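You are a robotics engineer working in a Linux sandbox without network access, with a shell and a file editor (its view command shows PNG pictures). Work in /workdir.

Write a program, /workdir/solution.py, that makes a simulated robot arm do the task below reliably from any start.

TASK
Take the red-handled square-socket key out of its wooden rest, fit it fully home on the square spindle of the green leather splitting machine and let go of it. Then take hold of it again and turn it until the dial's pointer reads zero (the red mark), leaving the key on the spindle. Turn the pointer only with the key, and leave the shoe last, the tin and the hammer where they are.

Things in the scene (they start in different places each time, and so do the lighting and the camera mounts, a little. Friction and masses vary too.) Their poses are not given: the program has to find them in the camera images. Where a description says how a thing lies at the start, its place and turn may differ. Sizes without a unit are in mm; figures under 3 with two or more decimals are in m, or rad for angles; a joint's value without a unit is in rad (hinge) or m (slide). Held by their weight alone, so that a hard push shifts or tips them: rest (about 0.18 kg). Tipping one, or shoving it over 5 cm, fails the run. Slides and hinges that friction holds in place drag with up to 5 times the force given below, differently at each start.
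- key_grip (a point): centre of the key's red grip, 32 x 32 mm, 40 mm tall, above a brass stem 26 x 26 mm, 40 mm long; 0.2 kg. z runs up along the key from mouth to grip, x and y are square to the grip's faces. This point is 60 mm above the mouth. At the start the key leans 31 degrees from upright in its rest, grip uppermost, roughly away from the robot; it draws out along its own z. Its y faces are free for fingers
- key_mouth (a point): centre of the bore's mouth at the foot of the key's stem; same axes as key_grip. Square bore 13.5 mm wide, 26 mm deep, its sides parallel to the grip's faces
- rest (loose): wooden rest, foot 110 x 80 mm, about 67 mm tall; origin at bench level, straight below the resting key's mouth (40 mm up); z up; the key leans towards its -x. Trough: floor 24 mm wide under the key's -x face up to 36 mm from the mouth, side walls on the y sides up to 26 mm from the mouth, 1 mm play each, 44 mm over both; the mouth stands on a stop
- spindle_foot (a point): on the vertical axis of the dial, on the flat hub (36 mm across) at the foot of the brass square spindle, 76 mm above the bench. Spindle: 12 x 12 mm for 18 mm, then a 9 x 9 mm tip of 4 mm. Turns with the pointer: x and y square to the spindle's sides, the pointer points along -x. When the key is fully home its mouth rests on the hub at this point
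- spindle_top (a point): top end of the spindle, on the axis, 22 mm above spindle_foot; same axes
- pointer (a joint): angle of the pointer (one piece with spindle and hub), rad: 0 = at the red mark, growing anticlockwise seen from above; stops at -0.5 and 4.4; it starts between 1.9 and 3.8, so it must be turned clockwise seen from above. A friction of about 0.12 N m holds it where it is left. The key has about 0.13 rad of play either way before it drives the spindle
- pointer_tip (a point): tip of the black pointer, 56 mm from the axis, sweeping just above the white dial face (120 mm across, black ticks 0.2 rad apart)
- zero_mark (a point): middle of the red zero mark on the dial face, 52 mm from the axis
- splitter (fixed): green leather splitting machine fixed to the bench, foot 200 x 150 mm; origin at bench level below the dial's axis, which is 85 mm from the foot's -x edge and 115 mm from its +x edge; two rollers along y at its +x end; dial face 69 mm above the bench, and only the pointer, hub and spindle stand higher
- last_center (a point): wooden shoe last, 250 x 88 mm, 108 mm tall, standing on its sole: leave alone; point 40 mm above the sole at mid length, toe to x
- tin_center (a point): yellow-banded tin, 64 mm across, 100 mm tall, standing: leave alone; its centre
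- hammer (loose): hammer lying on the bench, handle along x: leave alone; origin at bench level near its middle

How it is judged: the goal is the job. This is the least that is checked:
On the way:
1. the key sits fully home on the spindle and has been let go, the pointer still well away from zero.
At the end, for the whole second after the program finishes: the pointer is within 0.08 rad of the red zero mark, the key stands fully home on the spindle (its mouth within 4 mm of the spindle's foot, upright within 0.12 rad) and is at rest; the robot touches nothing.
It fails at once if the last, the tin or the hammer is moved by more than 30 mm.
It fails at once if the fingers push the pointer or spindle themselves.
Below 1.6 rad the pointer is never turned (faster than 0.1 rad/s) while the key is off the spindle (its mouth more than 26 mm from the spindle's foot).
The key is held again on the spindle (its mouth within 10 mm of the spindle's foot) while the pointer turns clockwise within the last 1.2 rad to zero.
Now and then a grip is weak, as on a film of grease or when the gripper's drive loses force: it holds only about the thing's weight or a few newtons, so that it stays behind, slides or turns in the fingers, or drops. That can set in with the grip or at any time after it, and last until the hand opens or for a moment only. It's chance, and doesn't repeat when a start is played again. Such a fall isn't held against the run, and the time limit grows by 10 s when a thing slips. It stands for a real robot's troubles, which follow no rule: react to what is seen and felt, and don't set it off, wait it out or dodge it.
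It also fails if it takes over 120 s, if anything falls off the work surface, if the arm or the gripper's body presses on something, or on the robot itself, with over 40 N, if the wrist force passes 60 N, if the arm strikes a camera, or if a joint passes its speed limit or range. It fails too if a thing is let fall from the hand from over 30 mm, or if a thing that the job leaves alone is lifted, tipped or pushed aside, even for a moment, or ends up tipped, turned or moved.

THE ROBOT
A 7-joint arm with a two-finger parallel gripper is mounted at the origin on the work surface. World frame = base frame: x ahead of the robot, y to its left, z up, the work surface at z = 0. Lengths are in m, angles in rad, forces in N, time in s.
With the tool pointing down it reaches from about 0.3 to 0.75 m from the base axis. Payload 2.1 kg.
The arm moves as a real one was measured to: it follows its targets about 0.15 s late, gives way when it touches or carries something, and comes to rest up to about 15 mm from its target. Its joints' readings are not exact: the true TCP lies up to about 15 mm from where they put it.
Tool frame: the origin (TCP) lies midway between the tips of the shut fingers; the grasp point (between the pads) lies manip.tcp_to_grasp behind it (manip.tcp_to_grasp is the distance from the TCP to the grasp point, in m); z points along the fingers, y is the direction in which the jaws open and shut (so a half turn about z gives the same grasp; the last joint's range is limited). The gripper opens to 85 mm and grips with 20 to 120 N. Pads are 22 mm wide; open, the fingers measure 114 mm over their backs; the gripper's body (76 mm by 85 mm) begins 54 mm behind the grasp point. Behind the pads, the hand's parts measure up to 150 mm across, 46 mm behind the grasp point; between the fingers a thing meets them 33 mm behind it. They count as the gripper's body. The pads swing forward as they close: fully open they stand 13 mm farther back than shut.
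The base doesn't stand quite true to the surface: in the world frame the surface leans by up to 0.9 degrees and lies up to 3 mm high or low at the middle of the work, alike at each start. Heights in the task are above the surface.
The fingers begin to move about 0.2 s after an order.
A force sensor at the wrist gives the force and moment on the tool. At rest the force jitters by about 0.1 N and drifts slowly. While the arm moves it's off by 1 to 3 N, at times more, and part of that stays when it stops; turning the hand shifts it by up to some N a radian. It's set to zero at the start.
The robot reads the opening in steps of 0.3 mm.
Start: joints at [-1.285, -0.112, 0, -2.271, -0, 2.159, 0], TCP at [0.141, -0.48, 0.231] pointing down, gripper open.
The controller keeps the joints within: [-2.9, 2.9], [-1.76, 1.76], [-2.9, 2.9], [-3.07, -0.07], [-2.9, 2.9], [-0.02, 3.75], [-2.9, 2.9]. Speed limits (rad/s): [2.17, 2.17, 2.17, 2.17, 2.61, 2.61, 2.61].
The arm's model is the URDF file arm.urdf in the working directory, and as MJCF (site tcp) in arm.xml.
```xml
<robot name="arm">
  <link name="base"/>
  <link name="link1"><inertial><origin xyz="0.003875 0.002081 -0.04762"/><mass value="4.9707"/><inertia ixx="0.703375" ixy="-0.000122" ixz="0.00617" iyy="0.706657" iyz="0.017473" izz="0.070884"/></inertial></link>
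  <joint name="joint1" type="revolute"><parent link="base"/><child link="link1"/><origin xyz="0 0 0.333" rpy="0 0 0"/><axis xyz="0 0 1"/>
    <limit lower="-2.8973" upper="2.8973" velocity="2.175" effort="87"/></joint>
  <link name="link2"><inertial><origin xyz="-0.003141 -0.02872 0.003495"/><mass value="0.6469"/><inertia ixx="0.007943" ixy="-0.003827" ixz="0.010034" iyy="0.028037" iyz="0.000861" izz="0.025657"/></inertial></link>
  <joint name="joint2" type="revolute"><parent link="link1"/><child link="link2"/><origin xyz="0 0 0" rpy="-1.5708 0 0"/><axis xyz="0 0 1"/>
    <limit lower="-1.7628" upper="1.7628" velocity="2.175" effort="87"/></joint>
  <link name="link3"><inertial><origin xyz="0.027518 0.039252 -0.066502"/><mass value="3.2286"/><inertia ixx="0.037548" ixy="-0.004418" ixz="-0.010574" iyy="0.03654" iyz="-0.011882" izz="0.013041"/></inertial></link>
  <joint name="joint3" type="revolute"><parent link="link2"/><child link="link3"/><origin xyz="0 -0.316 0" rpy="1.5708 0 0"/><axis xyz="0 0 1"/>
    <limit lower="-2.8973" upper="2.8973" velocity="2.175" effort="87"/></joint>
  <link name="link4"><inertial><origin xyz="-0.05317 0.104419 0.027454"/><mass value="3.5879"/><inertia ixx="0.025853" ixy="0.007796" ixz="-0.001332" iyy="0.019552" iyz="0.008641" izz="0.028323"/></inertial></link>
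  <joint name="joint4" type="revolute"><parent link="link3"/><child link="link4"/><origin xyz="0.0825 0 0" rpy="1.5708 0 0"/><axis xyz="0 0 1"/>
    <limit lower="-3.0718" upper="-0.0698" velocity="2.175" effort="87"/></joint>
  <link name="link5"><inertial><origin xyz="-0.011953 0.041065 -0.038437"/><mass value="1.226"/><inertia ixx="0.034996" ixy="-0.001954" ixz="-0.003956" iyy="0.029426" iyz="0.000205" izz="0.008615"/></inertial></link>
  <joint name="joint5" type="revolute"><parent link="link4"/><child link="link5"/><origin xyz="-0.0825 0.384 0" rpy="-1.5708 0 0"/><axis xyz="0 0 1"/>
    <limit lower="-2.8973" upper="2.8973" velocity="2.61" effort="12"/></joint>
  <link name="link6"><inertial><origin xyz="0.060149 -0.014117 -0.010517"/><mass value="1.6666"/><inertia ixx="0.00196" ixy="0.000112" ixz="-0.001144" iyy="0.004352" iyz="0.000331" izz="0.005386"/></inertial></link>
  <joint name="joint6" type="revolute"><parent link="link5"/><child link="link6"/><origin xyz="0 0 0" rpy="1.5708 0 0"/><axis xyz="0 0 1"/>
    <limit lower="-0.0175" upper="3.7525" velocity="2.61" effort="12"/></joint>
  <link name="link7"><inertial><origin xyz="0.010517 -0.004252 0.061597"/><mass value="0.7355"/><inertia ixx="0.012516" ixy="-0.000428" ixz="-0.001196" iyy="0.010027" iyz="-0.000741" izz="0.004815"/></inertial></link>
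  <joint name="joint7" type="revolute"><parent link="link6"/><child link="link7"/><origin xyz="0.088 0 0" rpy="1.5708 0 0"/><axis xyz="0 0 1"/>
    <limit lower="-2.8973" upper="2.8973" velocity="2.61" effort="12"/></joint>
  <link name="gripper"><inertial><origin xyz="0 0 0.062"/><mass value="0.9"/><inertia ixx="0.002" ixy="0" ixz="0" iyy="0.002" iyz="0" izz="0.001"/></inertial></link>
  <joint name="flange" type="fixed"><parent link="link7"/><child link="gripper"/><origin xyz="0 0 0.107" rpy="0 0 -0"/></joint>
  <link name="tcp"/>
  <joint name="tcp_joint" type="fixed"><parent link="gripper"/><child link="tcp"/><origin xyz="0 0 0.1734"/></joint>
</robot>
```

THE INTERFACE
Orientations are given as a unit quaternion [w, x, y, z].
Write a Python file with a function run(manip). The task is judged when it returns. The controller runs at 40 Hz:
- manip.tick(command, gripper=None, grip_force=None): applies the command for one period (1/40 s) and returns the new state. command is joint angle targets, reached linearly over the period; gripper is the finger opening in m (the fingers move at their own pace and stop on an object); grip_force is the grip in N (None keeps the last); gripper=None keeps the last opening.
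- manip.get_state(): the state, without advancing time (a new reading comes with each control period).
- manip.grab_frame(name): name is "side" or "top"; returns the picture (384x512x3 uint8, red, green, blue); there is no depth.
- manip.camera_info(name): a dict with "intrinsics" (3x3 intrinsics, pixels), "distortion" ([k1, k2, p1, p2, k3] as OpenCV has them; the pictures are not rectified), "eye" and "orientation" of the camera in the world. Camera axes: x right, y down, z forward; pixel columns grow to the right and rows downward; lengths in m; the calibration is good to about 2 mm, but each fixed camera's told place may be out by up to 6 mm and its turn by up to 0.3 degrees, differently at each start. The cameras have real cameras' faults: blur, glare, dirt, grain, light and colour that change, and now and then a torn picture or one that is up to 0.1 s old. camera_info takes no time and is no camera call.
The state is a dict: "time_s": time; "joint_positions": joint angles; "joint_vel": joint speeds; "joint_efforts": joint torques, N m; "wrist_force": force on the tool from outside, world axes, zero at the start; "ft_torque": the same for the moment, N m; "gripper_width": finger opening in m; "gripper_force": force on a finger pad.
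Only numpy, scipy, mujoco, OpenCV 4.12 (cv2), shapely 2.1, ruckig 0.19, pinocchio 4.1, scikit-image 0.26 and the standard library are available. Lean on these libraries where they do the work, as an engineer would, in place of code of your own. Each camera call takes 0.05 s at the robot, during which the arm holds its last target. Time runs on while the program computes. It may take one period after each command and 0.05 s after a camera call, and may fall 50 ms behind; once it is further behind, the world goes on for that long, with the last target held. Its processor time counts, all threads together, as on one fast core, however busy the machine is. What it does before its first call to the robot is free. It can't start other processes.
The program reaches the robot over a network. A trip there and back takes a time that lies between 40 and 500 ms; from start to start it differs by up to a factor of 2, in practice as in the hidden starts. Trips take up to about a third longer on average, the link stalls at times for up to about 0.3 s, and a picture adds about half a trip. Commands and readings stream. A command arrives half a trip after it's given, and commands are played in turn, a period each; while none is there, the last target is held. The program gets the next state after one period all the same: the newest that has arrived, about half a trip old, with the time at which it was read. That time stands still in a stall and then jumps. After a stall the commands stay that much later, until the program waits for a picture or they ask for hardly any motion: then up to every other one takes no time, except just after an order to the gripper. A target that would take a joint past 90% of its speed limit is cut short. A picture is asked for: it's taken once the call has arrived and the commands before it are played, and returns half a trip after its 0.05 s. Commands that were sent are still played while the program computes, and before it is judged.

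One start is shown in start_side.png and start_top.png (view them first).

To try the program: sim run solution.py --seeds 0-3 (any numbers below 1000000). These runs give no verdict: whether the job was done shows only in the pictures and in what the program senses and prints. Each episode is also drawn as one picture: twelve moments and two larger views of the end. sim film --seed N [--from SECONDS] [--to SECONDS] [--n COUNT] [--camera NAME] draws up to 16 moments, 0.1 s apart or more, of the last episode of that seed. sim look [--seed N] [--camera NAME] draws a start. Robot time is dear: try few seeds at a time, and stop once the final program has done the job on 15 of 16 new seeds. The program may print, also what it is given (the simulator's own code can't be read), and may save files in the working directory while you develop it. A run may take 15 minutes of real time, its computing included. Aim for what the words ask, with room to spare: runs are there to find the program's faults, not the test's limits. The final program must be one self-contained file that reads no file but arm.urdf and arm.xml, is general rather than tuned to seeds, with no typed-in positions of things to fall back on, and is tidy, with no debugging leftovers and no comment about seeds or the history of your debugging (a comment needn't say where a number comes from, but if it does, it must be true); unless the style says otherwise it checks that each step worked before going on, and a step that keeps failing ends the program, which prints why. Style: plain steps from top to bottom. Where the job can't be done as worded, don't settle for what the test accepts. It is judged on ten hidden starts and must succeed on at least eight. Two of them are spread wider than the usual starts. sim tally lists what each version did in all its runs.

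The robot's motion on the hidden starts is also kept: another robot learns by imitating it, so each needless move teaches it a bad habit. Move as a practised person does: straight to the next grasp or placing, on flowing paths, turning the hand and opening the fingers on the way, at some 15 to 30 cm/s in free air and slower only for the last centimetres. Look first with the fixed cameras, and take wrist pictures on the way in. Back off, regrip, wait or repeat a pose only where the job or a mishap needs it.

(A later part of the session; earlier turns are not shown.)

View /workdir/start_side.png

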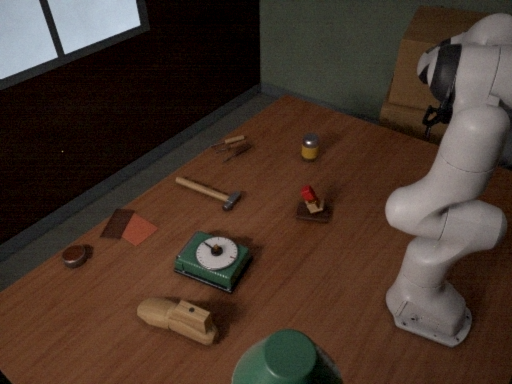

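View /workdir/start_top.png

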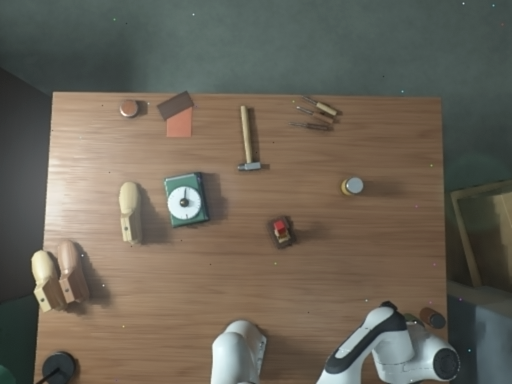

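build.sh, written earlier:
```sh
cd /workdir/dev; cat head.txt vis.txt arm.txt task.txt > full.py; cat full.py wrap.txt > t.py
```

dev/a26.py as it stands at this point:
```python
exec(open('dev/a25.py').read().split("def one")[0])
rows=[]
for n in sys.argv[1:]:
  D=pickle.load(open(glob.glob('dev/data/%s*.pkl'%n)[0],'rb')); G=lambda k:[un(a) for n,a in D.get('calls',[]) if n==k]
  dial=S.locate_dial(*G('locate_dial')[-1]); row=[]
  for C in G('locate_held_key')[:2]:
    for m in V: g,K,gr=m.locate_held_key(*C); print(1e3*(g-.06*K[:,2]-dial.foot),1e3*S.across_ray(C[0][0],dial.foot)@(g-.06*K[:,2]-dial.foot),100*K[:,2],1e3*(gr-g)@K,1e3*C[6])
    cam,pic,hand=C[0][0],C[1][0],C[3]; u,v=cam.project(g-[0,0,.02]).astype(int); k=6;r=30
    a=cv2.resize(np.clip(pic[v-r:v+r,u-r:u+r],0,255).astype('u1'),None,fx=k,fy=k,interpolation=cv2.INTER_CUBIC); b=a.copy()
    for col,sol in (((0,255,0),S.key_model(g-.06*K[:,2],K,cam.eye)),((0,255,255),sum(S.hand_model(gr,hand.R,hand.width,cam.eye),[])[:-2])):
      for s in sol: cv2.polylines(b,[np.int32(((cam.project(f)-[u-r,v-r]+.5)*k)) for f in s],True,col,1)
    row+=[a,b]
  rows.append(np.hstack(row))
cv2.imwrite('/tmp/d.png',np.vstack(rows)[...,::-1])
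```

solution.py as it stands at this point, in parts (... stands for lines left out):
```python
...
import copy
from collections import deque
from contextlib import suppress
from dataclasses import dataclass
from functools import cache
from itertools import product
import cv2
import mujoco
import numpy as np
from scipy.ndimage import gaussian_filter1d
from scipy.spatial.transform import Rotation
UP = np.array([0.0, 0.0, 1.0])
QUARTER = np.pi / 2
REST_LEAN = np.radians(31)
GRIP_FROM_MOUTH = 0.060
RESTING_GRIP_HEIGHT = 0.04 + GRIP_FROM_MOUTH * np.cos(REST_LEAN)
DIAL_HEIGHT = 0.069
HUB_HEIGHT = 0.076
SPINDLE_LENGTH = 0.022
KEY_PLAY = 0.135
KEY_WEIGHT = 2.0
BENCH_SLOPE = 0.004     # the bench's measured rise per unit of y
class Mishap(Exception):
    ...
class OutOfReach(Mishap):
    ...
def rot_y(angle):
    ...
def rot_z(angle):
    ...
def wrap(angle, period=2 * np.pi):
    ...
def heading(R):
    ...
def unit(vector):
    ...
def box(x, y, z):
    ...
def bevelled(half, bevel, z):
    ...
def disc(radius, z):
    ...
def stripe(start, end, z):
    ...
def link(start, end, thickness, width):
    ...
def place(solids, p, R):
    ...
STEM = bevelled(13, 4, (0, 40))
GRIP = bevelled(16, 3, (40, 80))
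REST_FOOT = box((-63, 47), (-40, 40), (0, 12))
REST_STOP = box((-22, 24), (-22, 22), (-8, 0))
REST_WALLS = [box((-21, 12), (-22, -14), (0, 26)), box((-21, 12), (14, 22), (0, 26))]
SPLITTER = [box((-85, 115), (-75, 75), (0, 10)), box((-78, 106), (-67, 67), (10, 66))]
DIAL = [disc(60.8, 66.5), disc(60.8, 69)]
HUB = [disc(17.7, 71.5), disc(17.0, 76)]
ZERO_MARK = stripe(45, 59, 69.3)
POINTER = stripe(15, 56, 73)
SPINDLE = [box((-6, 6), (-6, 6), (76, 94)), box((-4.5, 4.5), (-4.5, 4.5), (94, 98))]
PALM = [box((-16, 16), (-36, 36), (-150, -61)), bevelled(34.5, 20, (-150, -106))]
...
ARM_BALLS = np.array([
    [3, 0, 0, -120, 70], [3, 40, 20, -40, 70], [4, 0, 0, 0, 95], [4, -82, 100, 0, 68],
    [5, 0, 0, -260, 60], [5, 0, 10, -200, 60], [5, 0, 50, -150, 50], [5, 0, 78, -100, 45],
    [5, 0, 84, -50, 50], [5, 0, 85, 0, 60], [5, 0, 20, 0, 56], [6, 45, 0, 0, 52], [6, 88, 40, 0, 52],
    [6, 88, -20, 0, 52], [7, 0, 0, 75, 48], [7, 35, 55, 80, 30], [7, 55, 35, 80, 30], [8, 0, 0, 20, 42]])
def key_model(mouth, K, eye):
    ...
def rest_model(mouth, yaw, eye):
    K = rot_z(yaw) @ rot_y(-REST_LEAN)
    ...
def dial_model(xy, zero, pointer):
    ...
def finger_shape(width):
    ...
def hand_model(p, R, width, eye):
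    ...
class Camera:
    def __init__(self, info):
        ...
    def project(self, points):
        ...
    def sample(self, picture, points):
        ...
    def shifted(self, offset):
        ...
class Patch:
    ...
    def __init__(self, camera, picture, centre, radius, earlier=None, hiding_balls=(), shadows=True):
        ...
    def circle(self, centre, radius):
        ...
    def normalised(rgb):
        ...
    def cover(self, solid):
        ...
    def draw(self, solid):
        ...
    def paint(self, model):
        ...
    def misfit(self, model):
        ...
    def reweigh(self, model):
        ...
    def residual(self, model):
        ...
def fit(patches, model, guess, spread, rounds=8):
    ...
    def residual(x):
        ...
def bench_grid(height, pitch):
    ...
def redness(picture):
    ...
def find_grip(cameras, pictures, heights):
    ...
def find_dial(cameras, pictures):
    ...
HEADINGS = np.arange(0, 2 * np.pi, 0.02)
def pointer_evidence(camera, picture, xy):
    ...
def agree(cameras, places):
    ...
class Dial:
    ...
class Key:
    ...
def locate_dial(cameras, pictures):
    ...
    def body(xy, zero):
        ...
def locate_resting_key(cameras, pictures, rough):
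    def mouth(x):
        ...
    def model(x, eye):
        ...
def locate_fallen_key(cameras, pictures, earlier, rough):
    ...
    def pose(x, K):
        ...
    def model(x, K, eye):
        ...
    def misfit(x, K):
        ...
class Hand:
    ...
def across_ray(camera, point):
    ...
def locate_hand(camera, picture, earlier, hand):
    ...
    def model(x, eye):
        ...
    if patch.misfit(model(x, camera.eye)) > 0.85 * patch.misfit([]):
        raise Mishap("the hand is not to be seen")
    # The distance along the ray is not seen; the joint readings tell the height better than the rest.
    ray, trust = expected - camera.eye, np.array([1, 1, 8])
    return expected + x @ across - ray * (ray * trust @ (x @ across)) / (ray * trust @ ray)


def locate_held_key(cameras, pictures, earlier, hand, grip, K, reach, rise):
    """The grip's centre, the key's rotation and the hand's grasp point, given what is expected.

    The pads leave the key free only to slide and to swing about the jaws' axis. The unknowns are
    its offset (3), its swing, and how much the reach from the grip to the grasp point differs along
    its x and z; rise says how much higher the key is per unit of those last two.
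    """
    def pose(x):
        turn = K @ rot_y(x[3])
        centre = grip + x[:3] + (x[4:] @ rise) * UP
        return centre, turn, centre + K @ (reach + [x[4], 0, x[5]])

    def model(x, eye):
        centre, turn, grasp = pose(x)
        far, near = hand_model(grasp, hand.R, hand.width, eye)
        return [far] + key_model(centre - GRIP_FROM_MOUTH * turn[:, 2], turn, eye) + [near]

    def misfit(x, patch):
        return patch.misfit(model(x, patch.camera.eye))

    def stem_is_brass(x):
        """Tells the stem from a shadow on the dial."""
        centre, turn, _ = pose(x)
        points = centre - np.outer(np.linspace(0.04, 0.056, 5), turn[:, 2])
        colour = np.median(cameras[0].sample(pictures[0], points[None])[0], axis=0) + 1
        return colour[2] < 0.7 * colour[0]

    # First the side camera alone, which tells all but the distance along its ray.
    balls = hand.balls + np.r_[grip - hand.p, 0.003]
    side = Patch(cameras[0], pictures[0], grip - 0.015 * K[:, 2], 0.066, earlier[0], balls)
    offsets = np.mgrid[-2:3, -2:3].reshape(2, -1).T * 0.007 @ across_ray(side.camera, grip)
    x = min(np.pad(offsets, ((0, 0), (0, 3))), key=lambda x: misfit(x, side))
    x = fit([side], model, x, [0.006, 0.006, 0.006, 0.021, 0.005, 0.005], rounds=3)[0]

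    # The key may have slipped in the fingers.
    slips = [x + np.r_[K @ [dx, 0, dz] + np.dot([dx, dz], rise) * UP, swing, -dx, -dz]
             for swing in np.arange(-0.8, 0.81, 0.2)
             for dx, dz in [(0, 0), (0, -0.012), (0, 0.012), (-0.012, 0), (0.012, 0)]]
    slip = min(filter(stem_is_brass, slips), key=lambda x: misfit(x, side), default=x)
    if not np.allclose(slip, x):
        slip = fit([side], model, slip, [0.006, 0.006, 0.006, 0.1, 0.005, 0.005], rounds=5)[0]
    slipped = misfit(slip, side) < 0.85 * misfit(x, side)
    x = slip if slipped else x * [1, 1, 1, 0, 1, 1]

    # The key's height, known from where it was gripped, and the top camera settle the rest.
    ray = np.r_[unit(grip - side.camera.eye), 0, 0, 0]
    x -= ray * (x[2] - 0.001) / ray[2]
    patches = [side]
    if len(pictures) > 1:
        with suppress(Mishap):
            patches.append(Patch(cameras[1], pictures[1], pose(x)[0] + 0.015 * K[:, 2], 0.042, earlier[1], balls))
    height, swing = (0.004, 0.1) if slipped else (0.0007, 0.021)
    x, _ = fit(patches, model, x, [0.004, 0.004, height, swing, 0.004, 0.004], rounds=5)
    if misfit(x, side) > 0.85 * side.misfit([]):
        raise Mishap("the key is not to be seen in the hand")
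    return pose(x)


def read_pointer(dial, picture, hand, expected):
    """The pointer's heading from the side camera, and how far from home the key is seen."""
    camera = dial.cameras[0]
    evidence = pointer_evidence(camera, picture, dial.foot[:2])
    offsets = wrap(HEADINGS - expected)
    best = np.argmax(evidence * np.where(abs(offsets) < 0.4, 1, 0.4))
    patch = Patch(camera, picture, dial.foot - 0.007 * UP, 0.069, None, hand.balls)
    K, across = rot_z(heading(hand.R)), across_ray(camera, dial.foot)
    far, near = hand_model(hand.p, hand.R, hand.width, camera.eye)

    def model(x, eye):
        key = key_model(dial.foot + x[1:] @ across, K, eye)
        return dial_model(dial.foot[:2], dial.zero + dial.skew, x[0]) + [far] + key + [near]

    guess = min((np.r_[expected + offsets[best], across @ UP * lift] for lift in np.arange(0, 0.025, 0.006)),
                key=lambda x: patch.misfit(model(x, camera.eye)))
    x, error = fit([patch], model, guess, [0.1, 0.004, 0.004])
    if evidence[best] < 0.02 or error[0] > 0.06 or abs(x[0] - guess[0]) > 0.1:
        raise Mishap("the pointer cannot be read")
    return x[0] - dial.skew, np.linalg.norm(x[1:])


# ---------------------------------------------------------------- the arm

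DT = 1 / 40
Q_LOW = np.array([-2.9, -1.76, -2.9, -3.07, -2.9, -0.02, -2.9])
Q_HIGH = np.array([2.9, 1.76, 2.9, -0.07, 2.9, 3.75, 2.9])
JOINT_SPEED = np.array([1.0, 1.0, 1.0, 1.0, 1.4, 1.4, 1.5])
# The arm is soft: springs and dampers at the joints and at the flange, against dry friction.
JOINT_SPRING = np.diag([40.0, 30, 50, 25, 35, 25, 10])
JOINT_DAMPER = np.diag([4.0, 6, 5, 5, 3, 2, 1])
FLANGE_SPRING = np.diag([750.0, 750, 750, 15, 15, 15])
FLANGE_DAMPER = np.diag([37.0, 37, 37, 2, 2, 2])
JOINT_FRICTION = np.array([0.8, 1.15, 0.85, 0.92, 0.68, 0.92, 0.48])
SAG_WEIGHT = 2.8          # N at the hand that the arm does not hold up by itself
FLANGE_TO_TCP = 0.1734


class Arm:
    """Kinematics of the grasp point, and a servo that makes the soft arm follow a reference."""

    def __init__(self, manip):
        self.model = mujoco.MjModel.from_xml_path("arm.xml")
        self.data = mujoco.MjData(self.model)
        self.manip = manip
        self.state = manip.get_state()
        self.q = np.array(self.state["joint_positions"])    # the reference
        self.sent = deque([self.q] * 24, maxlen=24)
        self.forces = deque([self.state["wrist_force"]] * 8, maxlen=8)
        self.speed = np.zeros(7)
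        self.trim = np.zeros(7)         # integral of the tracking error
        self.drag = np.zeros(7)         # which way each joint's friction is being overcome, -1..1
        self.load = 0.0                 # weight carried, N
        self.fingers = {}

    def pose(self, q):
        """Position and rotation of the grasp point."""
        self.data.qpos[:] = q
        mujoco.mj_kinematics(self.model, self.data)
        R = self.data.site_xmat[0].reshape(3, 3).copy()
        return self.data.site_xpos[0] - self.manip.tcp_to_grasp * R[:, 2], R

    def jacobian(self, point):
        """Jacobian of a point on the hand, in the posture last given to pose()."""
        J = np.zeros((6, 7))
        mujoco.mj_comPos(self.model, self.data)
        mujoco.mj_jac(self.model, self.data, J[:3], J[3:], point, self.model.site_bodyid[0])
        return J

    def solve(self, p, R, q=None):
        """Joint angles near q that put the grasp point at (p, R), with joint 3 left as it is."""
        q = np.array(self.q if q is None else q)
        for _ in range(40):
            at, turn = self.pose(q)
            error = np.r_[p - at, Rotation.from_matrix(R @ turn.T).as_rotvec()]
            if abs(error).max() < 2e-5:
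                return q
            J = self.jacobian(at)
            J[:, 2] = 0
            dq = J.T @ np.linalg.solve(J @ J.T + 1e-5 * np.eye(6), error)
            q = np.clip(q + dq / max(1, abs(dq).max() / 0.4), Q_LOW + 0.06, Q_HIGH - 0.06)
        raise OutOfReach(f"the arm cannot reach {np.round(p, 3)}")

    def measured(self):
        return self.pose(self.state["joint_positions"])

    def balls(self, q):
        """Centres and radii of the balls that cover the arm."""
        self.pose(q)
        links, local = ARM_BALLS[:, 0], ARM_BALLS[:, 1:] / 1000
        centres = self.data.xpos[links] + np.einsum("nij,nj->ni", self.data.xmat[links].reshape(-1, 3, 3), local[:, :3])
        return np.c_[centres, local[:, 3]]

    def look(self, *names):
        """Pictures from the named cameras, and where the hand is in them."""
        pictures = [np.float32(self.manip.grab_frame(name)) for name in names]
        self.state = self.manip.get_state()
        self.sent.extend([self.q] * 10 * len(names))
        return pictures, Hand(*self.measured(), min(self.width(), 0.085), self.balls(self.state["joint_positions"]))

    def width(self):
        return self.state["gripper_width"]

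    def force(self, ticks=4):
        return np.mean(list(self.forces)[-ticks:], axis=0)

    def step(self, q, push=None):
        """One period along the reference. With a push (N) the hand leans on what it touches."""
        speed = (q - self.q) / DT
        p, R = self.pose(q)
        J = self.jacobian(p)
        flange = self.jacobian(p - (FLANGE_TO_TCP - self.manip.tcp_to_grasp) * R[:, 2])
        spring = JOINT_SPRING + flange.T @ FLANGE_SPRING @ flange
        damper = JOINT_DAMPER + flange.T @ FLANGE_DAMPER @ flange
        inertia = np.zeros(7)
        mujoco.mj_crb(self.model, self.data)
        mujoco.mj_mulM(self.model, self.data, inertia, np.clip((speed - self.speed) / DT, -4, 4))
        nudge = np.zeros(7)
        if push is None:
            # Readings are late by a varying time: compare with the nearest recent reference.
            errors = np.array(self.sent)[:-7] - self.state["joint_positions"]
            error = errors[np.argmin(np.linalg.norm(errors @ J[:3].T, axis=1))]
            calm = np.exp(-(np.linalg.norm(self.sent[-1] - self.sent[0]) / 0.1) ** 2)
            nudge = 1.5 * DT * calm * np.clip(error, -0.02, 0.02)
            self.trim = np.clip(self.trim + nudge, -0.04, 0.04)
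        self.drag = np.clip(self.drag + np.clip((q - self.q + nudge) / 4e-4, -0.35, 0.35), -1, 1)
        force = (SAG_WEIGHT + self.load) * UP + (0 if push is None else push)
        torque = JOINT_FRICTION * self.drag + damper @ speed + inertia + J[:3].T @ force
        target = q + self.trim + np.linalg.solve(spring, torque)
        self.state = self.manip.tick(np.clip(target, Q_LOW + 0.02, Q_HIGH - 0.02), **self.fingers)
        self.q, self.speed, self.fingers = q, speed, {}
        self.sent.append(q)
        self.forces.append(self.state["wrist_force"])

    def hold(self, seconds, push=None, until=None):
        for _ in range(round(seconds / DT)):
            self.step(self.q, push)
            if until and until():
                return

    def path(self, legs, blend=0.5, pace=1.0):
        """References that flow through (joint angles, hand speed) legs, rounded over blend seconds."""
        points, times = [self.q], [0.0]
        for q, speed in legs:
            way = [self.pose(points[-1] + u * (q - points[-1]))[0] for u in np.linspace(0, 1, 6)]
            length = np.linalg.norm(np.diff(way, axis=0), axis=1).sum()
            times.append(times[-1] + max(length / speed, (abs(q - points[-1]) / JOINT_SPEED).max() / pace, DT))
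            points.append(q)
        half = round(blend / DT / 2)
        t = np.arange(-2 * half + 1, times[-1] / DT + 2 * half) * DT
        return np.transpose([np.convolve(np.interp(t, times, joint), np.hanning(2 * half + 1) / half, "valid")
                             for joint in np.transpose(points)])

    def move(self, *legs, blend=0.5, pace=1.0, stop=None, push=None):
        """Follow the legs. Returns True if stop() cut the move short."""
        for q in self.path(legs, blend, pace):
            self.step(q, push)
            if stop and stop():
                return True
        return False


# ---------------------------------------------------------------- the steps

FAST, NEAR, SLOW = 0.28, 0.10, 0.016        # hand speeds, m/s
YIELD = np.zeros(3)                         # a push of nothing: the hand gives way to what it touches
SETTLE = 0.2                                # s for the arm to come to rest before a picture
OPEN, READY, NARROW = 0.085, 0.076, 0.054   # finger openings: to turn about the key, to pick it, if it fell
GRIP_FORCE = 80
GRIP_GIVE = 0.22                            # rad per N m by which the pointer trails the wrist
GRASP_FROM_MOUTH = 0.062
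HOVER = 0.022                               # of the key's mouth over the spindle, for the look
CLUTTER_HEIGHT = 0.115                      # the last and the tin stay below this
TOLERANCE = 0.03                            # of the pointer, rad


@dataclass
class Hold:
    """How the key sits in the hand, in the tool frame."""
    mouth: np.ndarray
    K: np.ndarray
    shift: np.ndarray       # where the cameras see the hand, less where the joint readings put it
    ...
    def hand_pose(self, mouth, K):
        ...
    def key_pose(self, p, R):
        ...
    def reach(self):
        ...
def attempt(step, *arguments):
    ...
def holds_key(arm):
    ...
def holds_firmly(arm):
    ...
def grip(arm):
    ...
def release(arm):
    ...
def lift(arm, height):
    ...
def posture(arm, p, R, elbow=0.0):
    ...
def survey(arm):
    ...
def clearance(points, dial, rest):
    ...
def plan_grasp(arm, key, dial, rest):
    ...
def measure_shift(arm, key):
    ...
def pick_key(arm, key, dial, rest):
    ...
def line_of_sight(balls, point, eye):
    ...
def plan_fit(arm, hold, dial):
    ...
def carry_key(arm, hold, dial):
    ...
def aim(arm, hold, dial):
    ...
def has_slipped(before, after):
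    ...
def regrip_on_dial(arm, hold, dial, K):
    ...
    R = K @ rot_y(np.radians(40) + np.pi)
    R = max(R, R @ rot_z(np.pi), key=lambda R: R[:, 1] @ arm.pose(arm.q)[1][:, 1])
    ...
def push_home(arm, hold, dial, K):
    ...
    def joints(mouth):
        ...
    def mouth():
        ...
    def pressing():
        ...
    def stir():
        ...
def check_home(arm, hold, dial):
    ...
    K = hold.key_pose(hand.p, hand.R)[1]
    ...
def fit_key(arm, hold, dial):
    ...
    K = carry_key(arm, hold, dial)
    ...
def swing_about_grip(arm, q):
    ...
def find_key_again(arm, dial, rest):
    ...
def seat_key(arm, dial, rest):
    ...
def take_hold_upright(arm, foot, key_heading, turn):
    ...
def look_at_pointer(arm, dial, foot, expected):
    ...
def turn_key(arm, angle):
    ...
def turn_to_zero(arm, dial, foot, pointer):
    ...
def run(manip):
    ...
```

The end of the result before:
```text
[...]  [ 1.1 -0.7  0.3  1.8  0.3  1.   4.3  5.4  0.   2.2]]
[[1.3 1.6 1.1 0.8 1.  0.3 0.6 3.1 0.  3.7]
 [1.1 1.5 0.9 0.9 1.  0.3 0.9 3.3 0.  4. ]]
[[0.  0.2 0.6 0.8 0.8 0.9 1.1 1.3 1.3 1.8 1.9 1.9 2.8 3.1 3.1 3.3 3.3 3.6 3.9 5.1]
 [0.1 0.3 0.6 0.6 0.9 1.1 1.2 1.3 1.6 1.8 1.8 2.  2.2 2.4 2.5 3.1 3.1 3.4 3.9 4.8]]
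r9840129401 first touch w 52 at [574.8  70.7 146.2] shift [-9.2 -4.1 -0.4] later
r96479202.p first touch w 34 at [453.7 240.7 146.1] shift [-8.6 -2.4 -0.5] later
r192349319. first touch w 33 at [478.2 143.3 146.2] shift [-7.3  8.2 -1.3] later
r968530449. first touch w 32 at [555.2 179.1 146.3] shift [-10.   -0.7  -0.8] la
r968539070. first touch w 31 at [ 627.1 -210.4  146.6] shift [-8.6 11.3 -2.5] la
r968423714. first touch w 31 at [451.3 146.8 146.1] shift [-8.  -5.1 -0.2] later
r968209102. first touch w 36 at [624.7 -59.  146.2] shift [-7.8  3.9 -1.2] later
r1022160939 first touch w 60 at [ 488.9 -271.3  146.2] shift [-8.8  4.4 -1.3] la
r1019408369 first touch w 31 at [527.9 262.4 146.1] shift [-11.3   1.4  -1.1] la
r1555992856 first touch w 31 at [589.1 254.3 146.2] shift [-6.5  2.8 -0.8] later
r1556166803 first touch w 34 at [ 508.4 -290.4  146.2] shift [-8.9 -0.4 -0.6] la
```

```bash
cd /workdir && sim run solution.py --seeds 200-203
```

```text
seed 200: ran (25.29 s, 1.21 s of it while the program computed)
  peaks (forces smoothed over 0.04 s; joint_speed as a share of its limit): {'wrist_N': 9.43, 'joint_speed': 0.53}
  printed:
    Done: the key is on the spindle and the pointer reads +0.002 rad.
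seed 201: ran (24.56 s, 0.92 s of it while the program computed)
  peaks (forces smoothed over 0.04 s; joint_speed as a share of its limit): {'wrist_N': 14.89, 'joint_speed': 0.61}
  printed:
    Done: the key is on the spindle and the pointer reads +0.019 rad.
seed 202: ran (44.02 s, 2.97 s of it while the program computed)
  peaks (forces smoothed over 0.04 s; joint_speed as a share of its limit): {'wrist_N': 21.64, 'joint_speed': 0.39}
  printed:
    fitting again: the key is not home
    fitting again: the key is not home
    fitting again: the key is not home
    fitting again: the key is not home
    Giving up: the key keeps missing the spindle.
seed 203: ran (27.58 s, 1.32 s of it while the program computed)
  peaks (forces smoothed over 0.04 s; joint_speed as a share of its limit): {'wrist_N': 16.49, 'joint_speed': 0.61}
  printed:
    Done: the key is on the spindle and the pointer reads +0.026 rad.
seed 200 drawn, picture: /workdir/pics/film_92_200.png
seed 201 drawn, picture: /workdir/pics/film_92_201.png
seed 202 drawn, picture: /workdir/pics/film_92_202.png
seed 203 drawn, picture: /workdir/pics/film_92_203.png
4 run
```

View /workdir/pics/film_92_202.png

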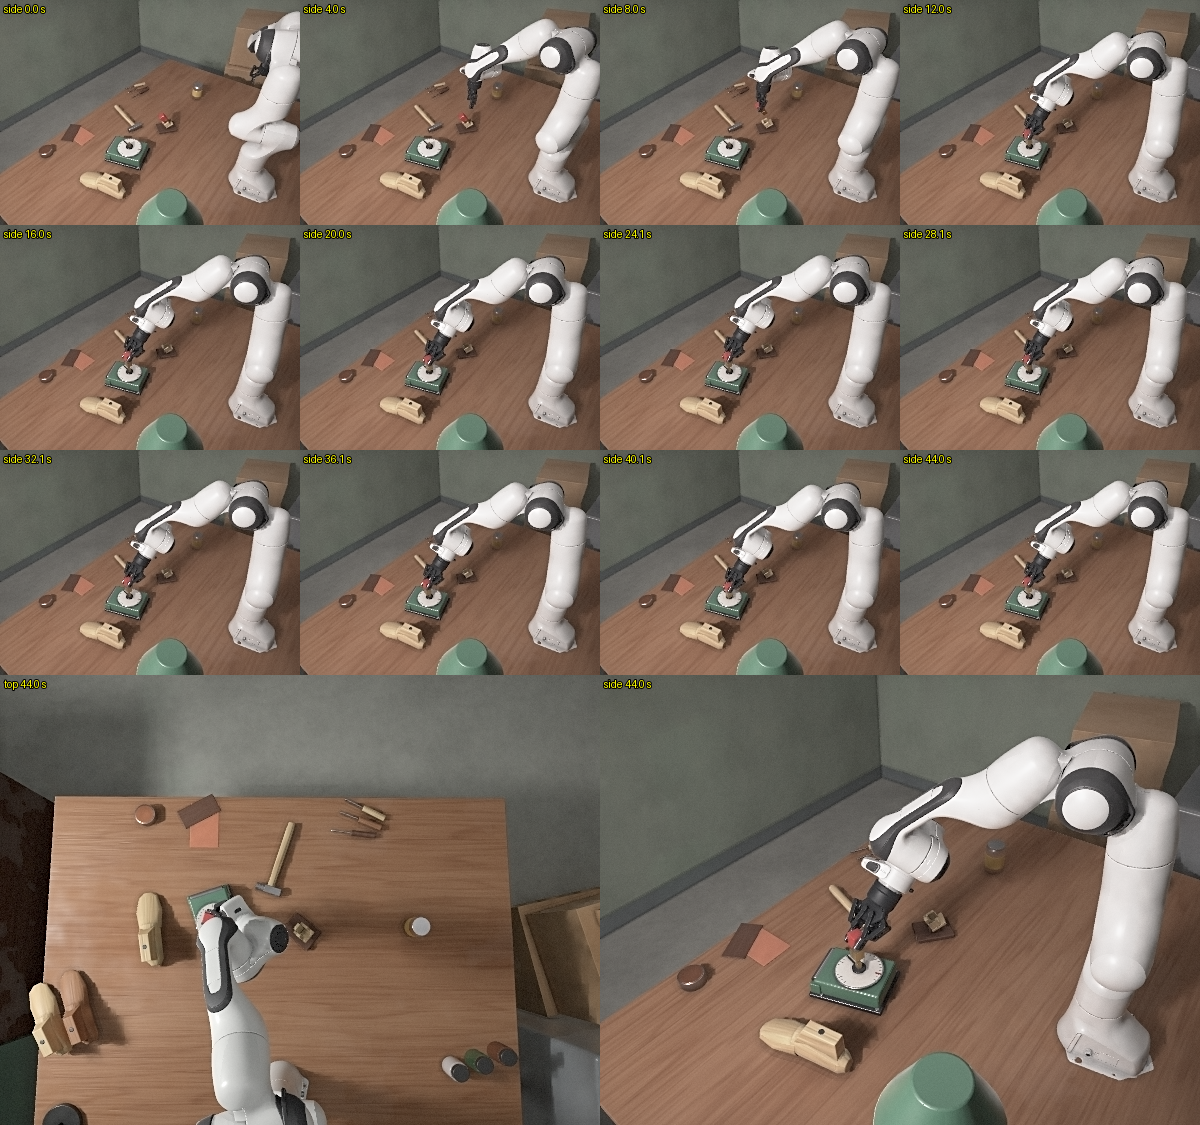

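```bash
cd /workdir && sim film --seed 202 --from 6 --to 21 --n 16 --camera side; ls -t pics | head -2; python -c "
import cv2,glob,os
f=max(glob.glob('pics/*'),key=os.path.getmtime); im=cv2.imread(f); print(im.shape)
e=cv2.imread('pics/film_92_202.png'); cv2.imwrite('/tmp/e.png',cv2.resize(e[880:1030,790:940],None,fx=5,fy=5,interpolation=cv2.INTER_CUBIC))
h,w=im.shape[0]//4,im.shape[1]//4
import numpy as np
T=[cv2.resize(im[i*h+int(.42*h):i*h+int(.78*h),j*w+int(.31*w):j*w+int(.63*w)],(384,324),interpolation=cv2.INTER_CUBIC) for i in range(4) for j in range(4)]
cv2.imwrite('/tmp/d.png',np.vstack([np.hstack(T[i*4:i*4+4]) for i in range(4)]))"
```

View /tmp/d.png

View /tmp/e.png

```text
picture: /workdir/pics/part_1_202.png
part_1_202.png
film_92_203.png
(900, 1200, 3)
```

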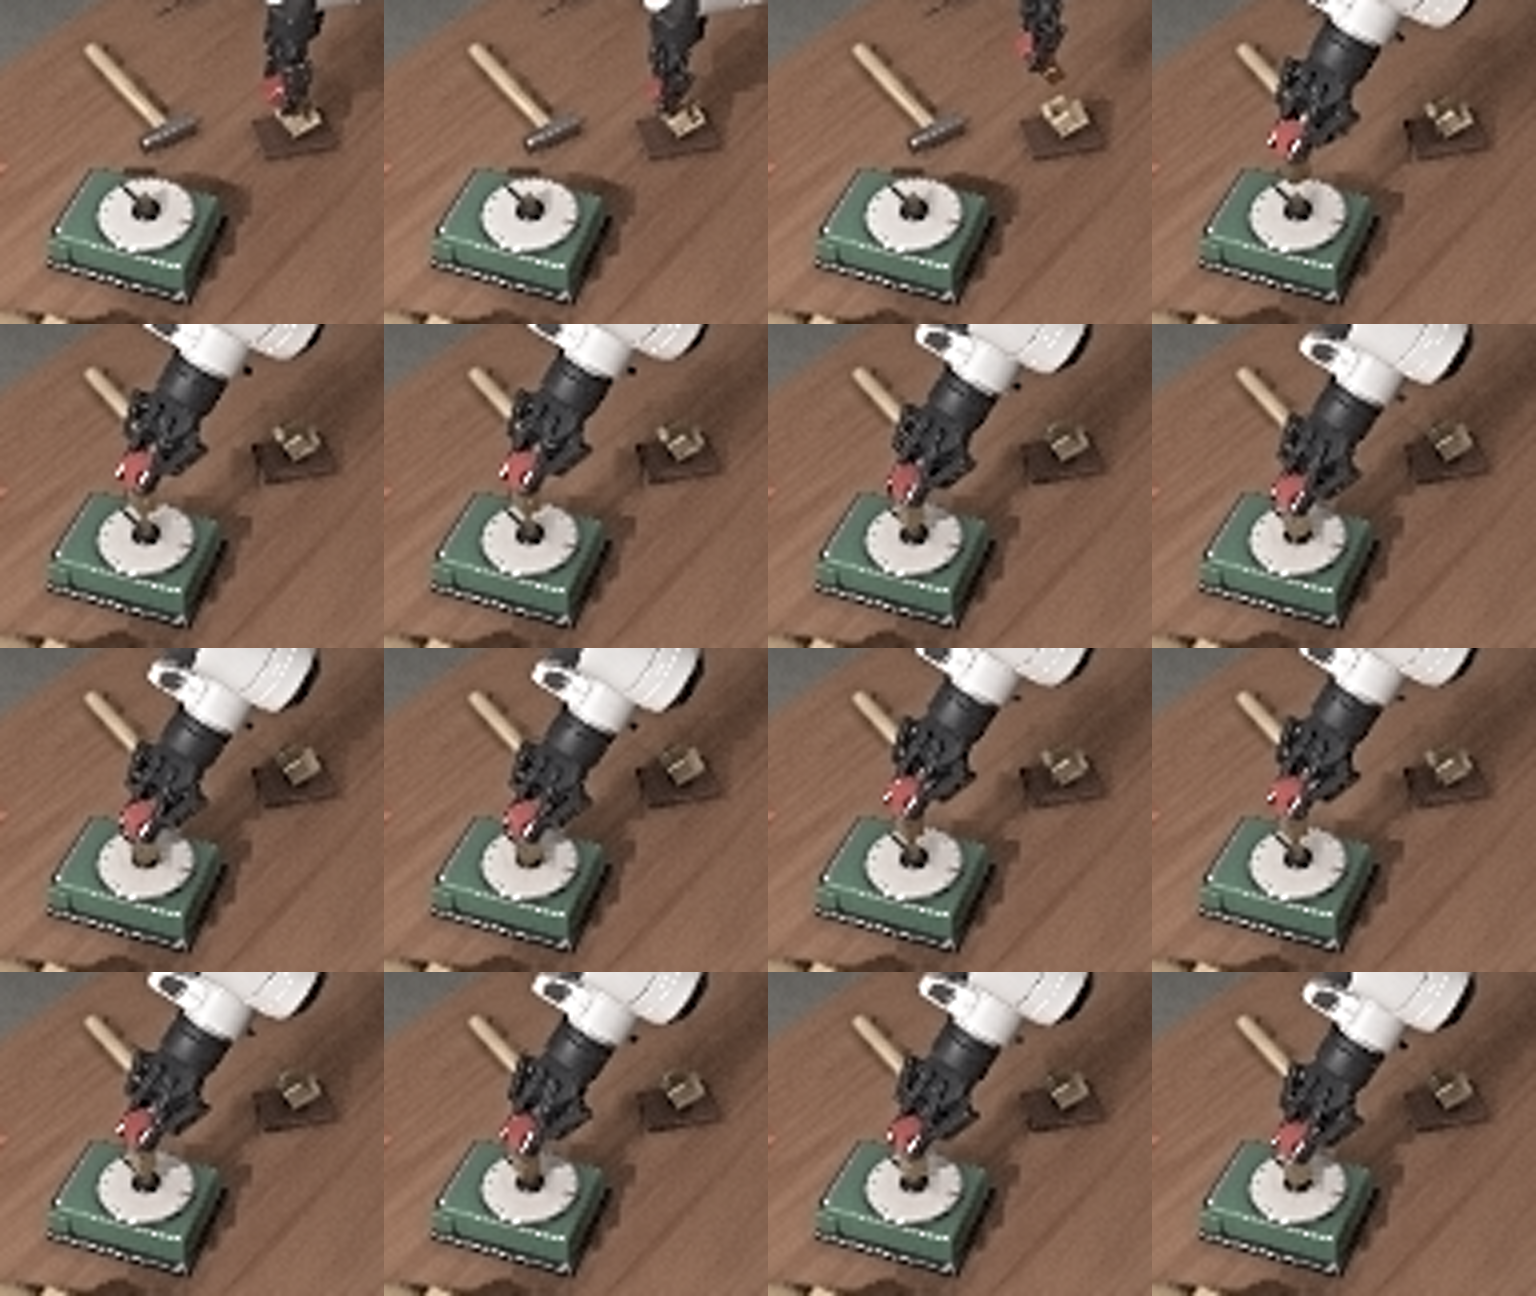

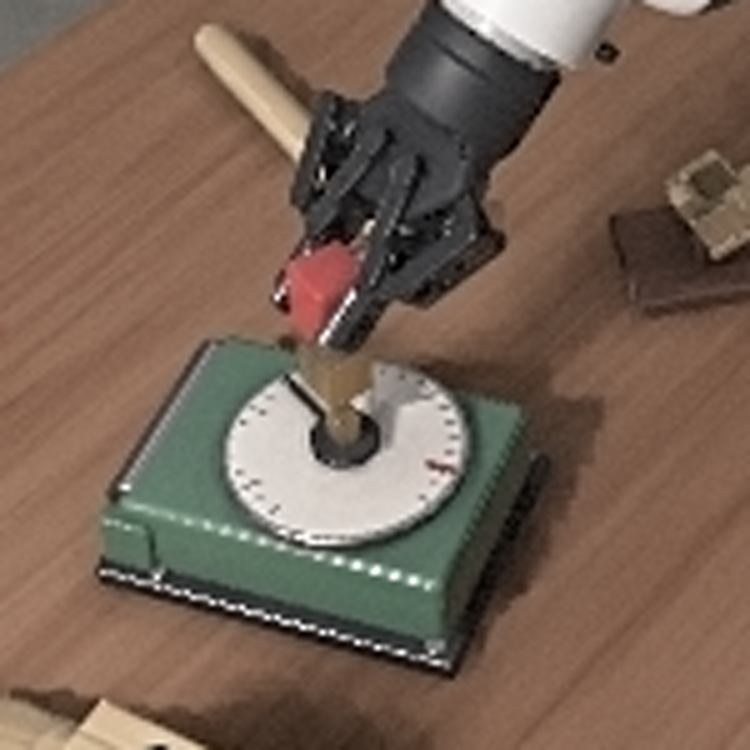

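```bash
cd /workdir && sim run dev/t.py --seeds 202 | grep -v -e ' rest ' -e printed; OMP_NUM_THREADS=1 python dev/a26.py $(basename $(ls -t dev/data/r*.pkl | head -1) .pkl)
```

View /tmp/d.png

```text
seed 202: ran (38.62 s, 2.09 s of it while the program computed)
  peaks (forces smoothed over 0.04 s; joint_speed as a share of its limit): {'wrist_N': 20.52, 'joint_speed': 0.4}
    r1827673371
    1.1 dial [3.4577, 3.4633] [[0.5302, 0.2192, 3.505, 6.0167], [0.5321, 0.2102, 3.4875, 5.9842]] [[0.0001, 0.0001, 0.0071, 0.0042], [0.0001, 0.0001, 0.0092, 0.0055]]
    4.6 hand [0.0026, -0.0047] 0.0494 0.2304
    6.5 plan [0.2268, 0.0993, 0.0, -2.3173, 1.1172, 2.4671, -1.9544]
    9.9 slip? [0.0, 0.0, 0.0, -0.0, 0.0, 0.0] 1.0 1.0
    9.9 held [-0.0005, -0.0003, 0.001, -0.0375, 0.0038, 0.0034] [0.0445] 0.1178 [1793.0]
    12.5 touch [-0.0001, 0.0, -0.0163] [-0.0503, -1.0544, 1.0453]
    12.5 in 0.0 [-0.0001, 0.0, -0.0163]
    13.8 slip? [-0.0104, 0.0084, 0.0132, -0.6239, -0.0045, 0.0037] 0.772 1.0
    13.8 held [-0.0053, 0.0051, 0.0081, -0.6203, -0.0017, -0.0016] [0.0358] 0.0941 [1653.0]
    13.8 truth [0.0001, 0.0008, 0.0011] [-0.0072, -0.0003, 0.0039] [0.0037, -0.0, 0.0062] 0.0308 0.0196 [0.1622, 0.557, 0.8145] [-3.4863, -2.5664, 6.1033]
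    fitting again: the key is not home
    16.3 slip? [0.0, 0.0, 0.0, -0.0, 0.0, 0.0] 1.0 1.0
    16.3 held [-0.0002, -0.0, 0.0011, -0.0068, 0.0004, 0.0011] [0.0582] 0.1394 [1653.0]
    18.8 touch [-0.0003, 0.0002, -0.0183] [-0.4447, 0.3163, -0.4596]
    18.8 in 0.0 [-0.0003, 0.0002, -0.0183]
    20.0 slip? [-0.0133, 0.0115, 0.0171, -0.5657, -0.0045, 0.0034] 0.7949 1.0
    20.1 held [-0.0063, 0.006, 0.0092, -0.5912, -0.0023, -0.0024] [0.0381] 0.0928 [1653.0]
    20.1 truth [-0.0001, 0.0004, 0.0011] [-0.0076, -0.0007, 0.005] [0.0042, -0.0, 0.0072] 0.0296 0.0182 [0.1571, 0.5325, 0.8317] [-7.0437, -3.5904, 10.06]
    fitting again: the key is not home
    22.4 slip? [0.0, 0.0, 0.0, -0.0, 0.0, 0.0] 1.0 1.0
    22.4 held [-0.0009, 0.0009, 0.0011, -0.0045, -0.0005, -0.0001] [0.0568] 0.142 [1653.0]
    24.1 touch [0.0001, -0.0005, -0.0016] [-0.8075, -0.3572, 2.0411]
    25.9 in 1.825 [-0.0011, 0.0014, -0.0075]
    27.8 slip? [-0.0136, 0.0115, 0.0173, -0.5756, -0.0048, 0.004] 0.807 1.0
    27.9 held [-0.0056, 0.0051, 0.0082, -0.6081, -0.0021, -0.0022] [0.0389] 0.0928 [1653.0]
    27.9 truth [-0.0012, 0.0013, 0.0022] [-0.0083, 0.0006, 0.0061] [0.0037, 0.0, 0.0071] 0.0306 0.0191 [0.1602, 0.546, 0.8223] [-5.1975, -3.7034, 7.5302]
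    fitting again: the key is not home
    30.3 slip? [0.0, 0.0, 0.0, -0.0, 0.0, 0.0] 1.0 1.0
    30.3 held [-0.0004, 0.0007, 0.0011, -0.0023, 0.0, 0.0] [0.0566] 0.1398 [1653.0]
    31.6 touch [0.0011, 0.0001, 0.0036] [-0.4537, -0.172, 2.3816]
    33.9 in 2.275 [-0.0025, 0.0, -0.0027]
    35.8 slip? [-0.0123, 0.011, 0.0154, -0.575, -0.0038, 0.0034] 0.8124 1.0
    35.9 held [-0.0072, 0.0067, 0.01, -0.5991, -0.0015, -0.0015] [0.0397] 0.0918 [1653.0]
    35.9 truth [-0.0014, 0.0015, 0.0032] [-0.0087, 0.0013, 0.0072] [0.0037, 0.0, 0.0071] 0.0302 0.0181 [0.1588, 0.538, 0.8279] [-8.4994, -3.8002, 12.9717]
    fitting again: the key is not home
    Giving up: the key keeps missing the spindle.
    end 37.0
seed 202 drawn, picture: /workdir/pics/film_93_202.png
1 run
[-1.9 -1.  47.1] [ 2.  31.2] [ 1.2  3.4 99.9] [3.2 0.  4.9] [-0.4  0.   2.9]
[-2.1 -0.8 47.3] [ 2.1 31.1] [ 1.1  3.2 99.9] [ 3.7 -0.   6.2] [-0.4  0.   2.9]
[-15.4 -26.2  18.4] [29.5 17.8] [15.4 52.9 83.5] [4.1 0.  3.1] [ 3.7 -0.   6.2]
[-15.1 -28.4  19.2] [30.8 19.6] [16.2 55.7 81.5] [ 4.3 -0.   2.5] [ 3.7 -0.   6.2]
```

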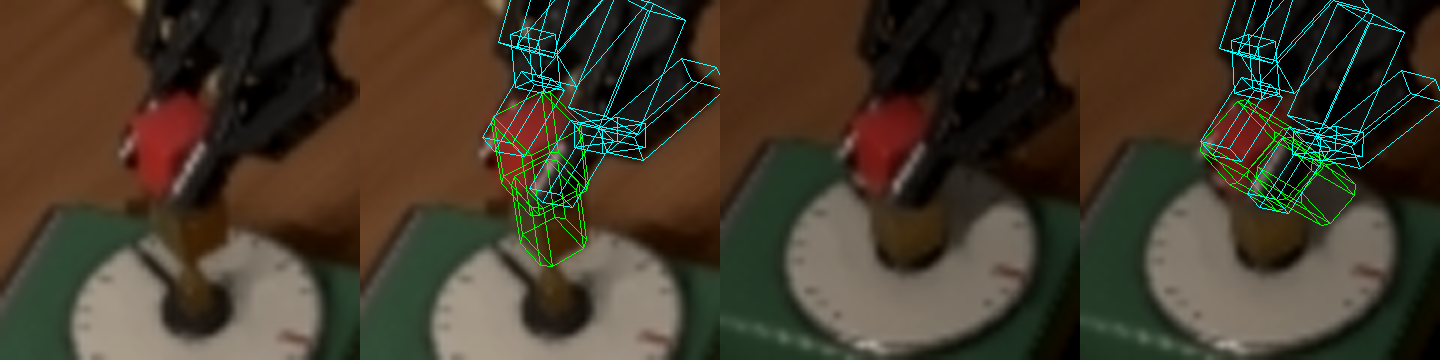

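```bash
cd /workdir && cat dev/build.sh | cut -c1-420; cat > dev/a27.py <<'E'
exec(open('dev/a25.py').read().split("V=[")[0])
src=open('solution.py').read()
src=src.replace("slip = min(filter(stem_is_brass, slips), key=lambda x: misfit(x, side), default=x)","slip = min(slips, key=lambda x: misfit(x, side))")
src=src.replace("    slipped = misfit(slip","    return pose(x),pose(slip),misfit(slip,side)/misfit(x,side),slip[3]\n    slipped = misfit(slip")
m=mod(src)
def col(cam,pic,centre,K):
    sw=m.across_ray(cam,centre)[0]
    P=centre-np.linspace(.04,.056,5)[:,None,None]*K[:,2]+np.linspace(-.009,.009,5)[:,None]*sw
    c=cam.sample(pic,P).reshape(-1,3)+1; return np.median(c[:,2]/c[:,0]),np.median(c[:,1]/c[:,0]),np.median(c[:,0])
def one(f):
    D=pickle.load(open(f,'rb')); o=[]
    for i,C in enumerate([un(a) for n,a in D.get('calls',[]) if n=='locate_held_key']):
        if len(C)<7 or not hasattr(C[3],'balls'): continue
        if len(C)==7: C.append(np.zeros(2))
        try: a,b,r,sw=m.locate_held_key(*C[:8])
        except Exception as e: continue
        cam,pic=C[0][0],C[1][0]; w=np.percentile(pic[::3,::3],98,axis=(0,1))
        o.append('%s %d n%d white %.2f %.2f %3.0f | stem %.2f %.2f %3.0f'%(f[9:19],i,len(C[1]),w[2]/w[0],w[1]/w[0],w[0],*col(cam,pic,*a[:2]))+(' | slip %.2f %.2f %3.0f  ratio %.2f swing %.2f'%(*col(cam,pic,*b[:2]),r,sw) if abs(sw)>.1 else ''))
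    return o
if __name__=='__main__':
  with Pool(4) as P: print(*sum(P.map(one,sorted(glob.glob('dev/data/r*.pkl'),key=os.path.getmtime)[-45:]),[]),sep='\n')
E
OMP_NUM_THREADS=1 python dev/a27.py
```

```text
cd /workdir/dev; cat head.txt vis.txt arm.txt task.txt > full.py; cat full.py wrap.txt > t.py
inj(){ (cat t.py; echo "MODE=($2)"; cat inj.txt) > $1.py; }
inj i_stay "'drop',1"; inj i_drop "'drop',50"; inj i_drop2 "'drop',72"; inj i_turn "'turn',50"; inj i_swing "'swing',.4"; inj i_swing2 "'swing',-.35"
grep -v -e '^ *DEBUG(' -e '^ *AUDIT(' full.py > ../solution.py
r840730762 0 n2 white 1.00 1.00 255 | stem 0.42 0.71 157
r840730762 1 n1 white 1.00 1.00 255 | stem 0.52 0.79 184 | slip 0.99 0.98 146  ratio 0.90 swing -0.58
r840731008 0 n2 white 1.08 1.05 233 | stem 0.02 0.45  54
r840731008 1 n1 white 1.08 1.05 236 | stem 0.40 0.79  85
r852425514 0 n2 white 0.71 0.86  77 | stem 0.05 0.11  22
r852425514 1 n1 white 0.71 0.85  86 | stem 0.03 0.50  36
r852425754 0 n2 white 0.81 0.92 115 | stem 0.04 0.40  38
r852425754 1 n1 white 0.79 0.92 118 | stem 0.15 0.63  57
r852427348 0 n2 white 1.00 1.00 255 | stem 0.44 0.72 160
r852427348 1 n1 white 1.00 1.00 255 | stem 0.54 0.80 186 | slip 1.00 0.99 142  ratio 0.94 swing -0.50
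r852438286 0 n2 white 1.00 1.00 255 | stem 0.31 0.65 202
r852438286 1 n1 white 1.00 1.00 255 | stem 0.58 0.88 252
r897212169 0 n2 white 1.00 1.00 255 | stem 0.34 0.63 118
r897212169 1 n1 white 1.00 1.00 255 | stem 0.52 0.80 200
r897300813 0 n2 white 1.00 1.00 255 | stem 0.42 0.77 146
r897300813 1 n1 white 1.00 1.00 255 | stem 0.54 0.87 199
r897298774 0 n2 white 1.03 1.03 247 | stem 0.28 0.63  79
r897298774 1 n1 white 1.00 1.00 255 | stem 0.49 0.79 112
r897307779 0 n2 white 1.00 1.00 255 | stem 0.47 0.79 142
r897307779 1 n1 white 1.00 1.00 255 | stem 0.54 0.84 159
r897307779 2 n2 white 1.00 1.00 255 | stem 0.45 0.75 142
r897307779 3 n1 white 1.00 1.00 255 | stem 0.53 0.83 161
r897307779 4 n2 white 1.00 1.00 255 | stem 0.47 0.77 153
r897307779 5 n1 white 1.00 1.00 255 | stem 0.54 0.84 160
r897307779 6 n2 white 1.00 1.00 255 | stem 0.47 0.76 139
r897307779 7 n1 white 1.00 1.00 255 | stem 0.53 0.84 157
r903053497 0 n2 white 1.00 1.00 255 | stem 0.39 0.71 153
r903053497 1 n2 white 1.00 1.00 255 | stem 0.37 0.70 127
r903053497 2 n2 white 1.00 1.00 255 | stem 0.35 0.70 118
r934253165 0 n2 white 1.00 1.00 255 | stem 0.37 0.69 176
r934253165 1 n1 white 0.99 1.00 255 | stem 0.47 0.78 187
r934229817 0 n2 white 0.98 0.99 255 | stem 0.33 0.70 104
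r934229817 1 n1 white 0.96 0.98 255 | stem 0.44 0.74 173
r934220522 0 n2 white 1.15 1.14  86 | stem 0.04 0.47  28
r934220522 1 n1 white 1.17 1.16  87 | stem 0.22 0.68  37
r934162388 0 n2 white 1.00 1.00 255 | stem 0.46 0.78 148
r934162388 1 n1 white 1.00 1.00 255 | stem 0.52 0.83 157
r940673225 0 n2 white 1.00 1.01  72 | stem 0.04 0.46  26
r940673225 1 n1 white 0.99 1.00  73 | stem 0.21 0.73  39 | slip 0.94 0.99  38  ratio 1.19 swing -0.63
r939920099 0 n2 white 1.03 1.05 215 | stem 0.28 0.66 117
r939920099 1 n1 white 1.04 1.07 179 | stem 0.35 0.74  85
r939920099 2 n2 white 1.02 1.04 221 | stem 0.36 0.72 124
r939920099 3 n1 white 1.02 1.05 146 | stem 0.43 0.80  94
r967951367 0 n2 white 1.00 1.00 255 | stem 0.38 0.71 125
r967951367 1 n1 white 1.00 1.00 255 | stem 0.50 0.79 163
r977658850 0 n2 white 0.98 0.99 252 | stem 0.37 0.69 163
r977658850 1 n1 white 0.97 0.99 237 | stem 0.47 0.76 176
r984012940 0 n2 white 1.00 1.00 255 | stem 0.60 0.80 166 | slip 0.46 0.69 138  ratio 0.74 swing -0.44
r984012940 1 n2 white 0.96 0.97 242 | stem 0.33 0.65 135
r984012940 2 n1 white 0.99 1.00 255 | stem 0.50 0.80 202
r96479202. 0 n2 white 1.00 1.00 255 | stem 0.33 0.67 225
r96479202. 1 n1 white 1.00 1.00 255 | stem 0.47 0.79 232
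r192349319 0 n2 white 1.00 1.00 255 | stem 0.32 0.63 124
r192349319 1 n1 white 1.00 1.00 255 | stem 0.47 0.78 146
r968530449 0 n2 white 1.00 1.00 255 | stem 0.44 0.75 146
r968530449 1 n1 white 1.01 1.00 253 | stem 0.51 0.80 162
r968539070 0 n2 white 1.02 1.02 250 | stem 0.24 0.58 127
r968539070 1 n1 white 1.04 1.04 245 | stem 0.43 0.74 136
r968423714 0 n2 white 0.98 1.01 118 | stem 0.08 0.54  46
r968423714 1 n1 white 0.99 1.00 123 | stem 0.33 0.73  59
r968209102 0 n2 white 1.02 1.00 247 | stem 0.24 0.63  94
r968209102 1 n1 white 1.00 1.00 255 | stem 0.47 0.77 160
r102216093 0 n2 white 0.98 1.00 255 | stem 0.49 0.80 129
r102216093 1 n1 white 1.00 1.00 255 | stem 0.64 0.90 197
r101940836 0 n2 white 0.97 1.00  72 | stem 0.05 0.46  24
r101940836 1 n1 white 0.96 0.99  70 | stem 0.10 0.63  28
r155599285 0 n2 white 0.99 1.00  73 | stem 0.04 0.54  32
r155599285 1 n1 white 0.99 1.00  73 | stem 0.16 0.69  36
r155616680 0 n2 white 1.00 1.00 255 | stem 0.39 0.72 192
r155616680 1 n1 white 1.00 1.00 255 | stem 0.44 0.80 164
r155616680 2 n2 white 1.01 1.01 225 | stem 0.34 0.70 104
r155616680 3 n1 white 1.00 1.00 255 | stem 0.45 0.80 160
r182767337 0 n2 white 0.88 0.95 180 | stem 0.22 0.61  62
r182767337 1 n1 white 0.87 0.95 146 | stem 0.36 0.73  62 | slip 0.72 0.88  42  ratio 0.79 swing -0.61
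r182767337 2 n2 white 0.88 0.95 189 | stem 0.26 0.65  69
r182767337 3 n1 white 0.87 0.95 175 | stem 0.40 0.74  80 | slip 0.75 0.89  54  ratio 0.80 swing -0.61
r182767337 4 n2 white 0.88 0.95 179 | stem 0.26 0.67  67
r182767337 5 n1 white 0.88 0.96 169 | stem 0.39 0.75  78 | slip 0.74 0.89  52  ratio 0.81 swing -0.62
r182767337 6 n2 white 0.87 0.95 195 | stem 0.24 0.65  71
r182767337 7 n1 white 0.88 0.96 185 | stem 0.41 0.76  87 | slip 0.76 0.89  59  ratio 0.82 swing -0.61
```

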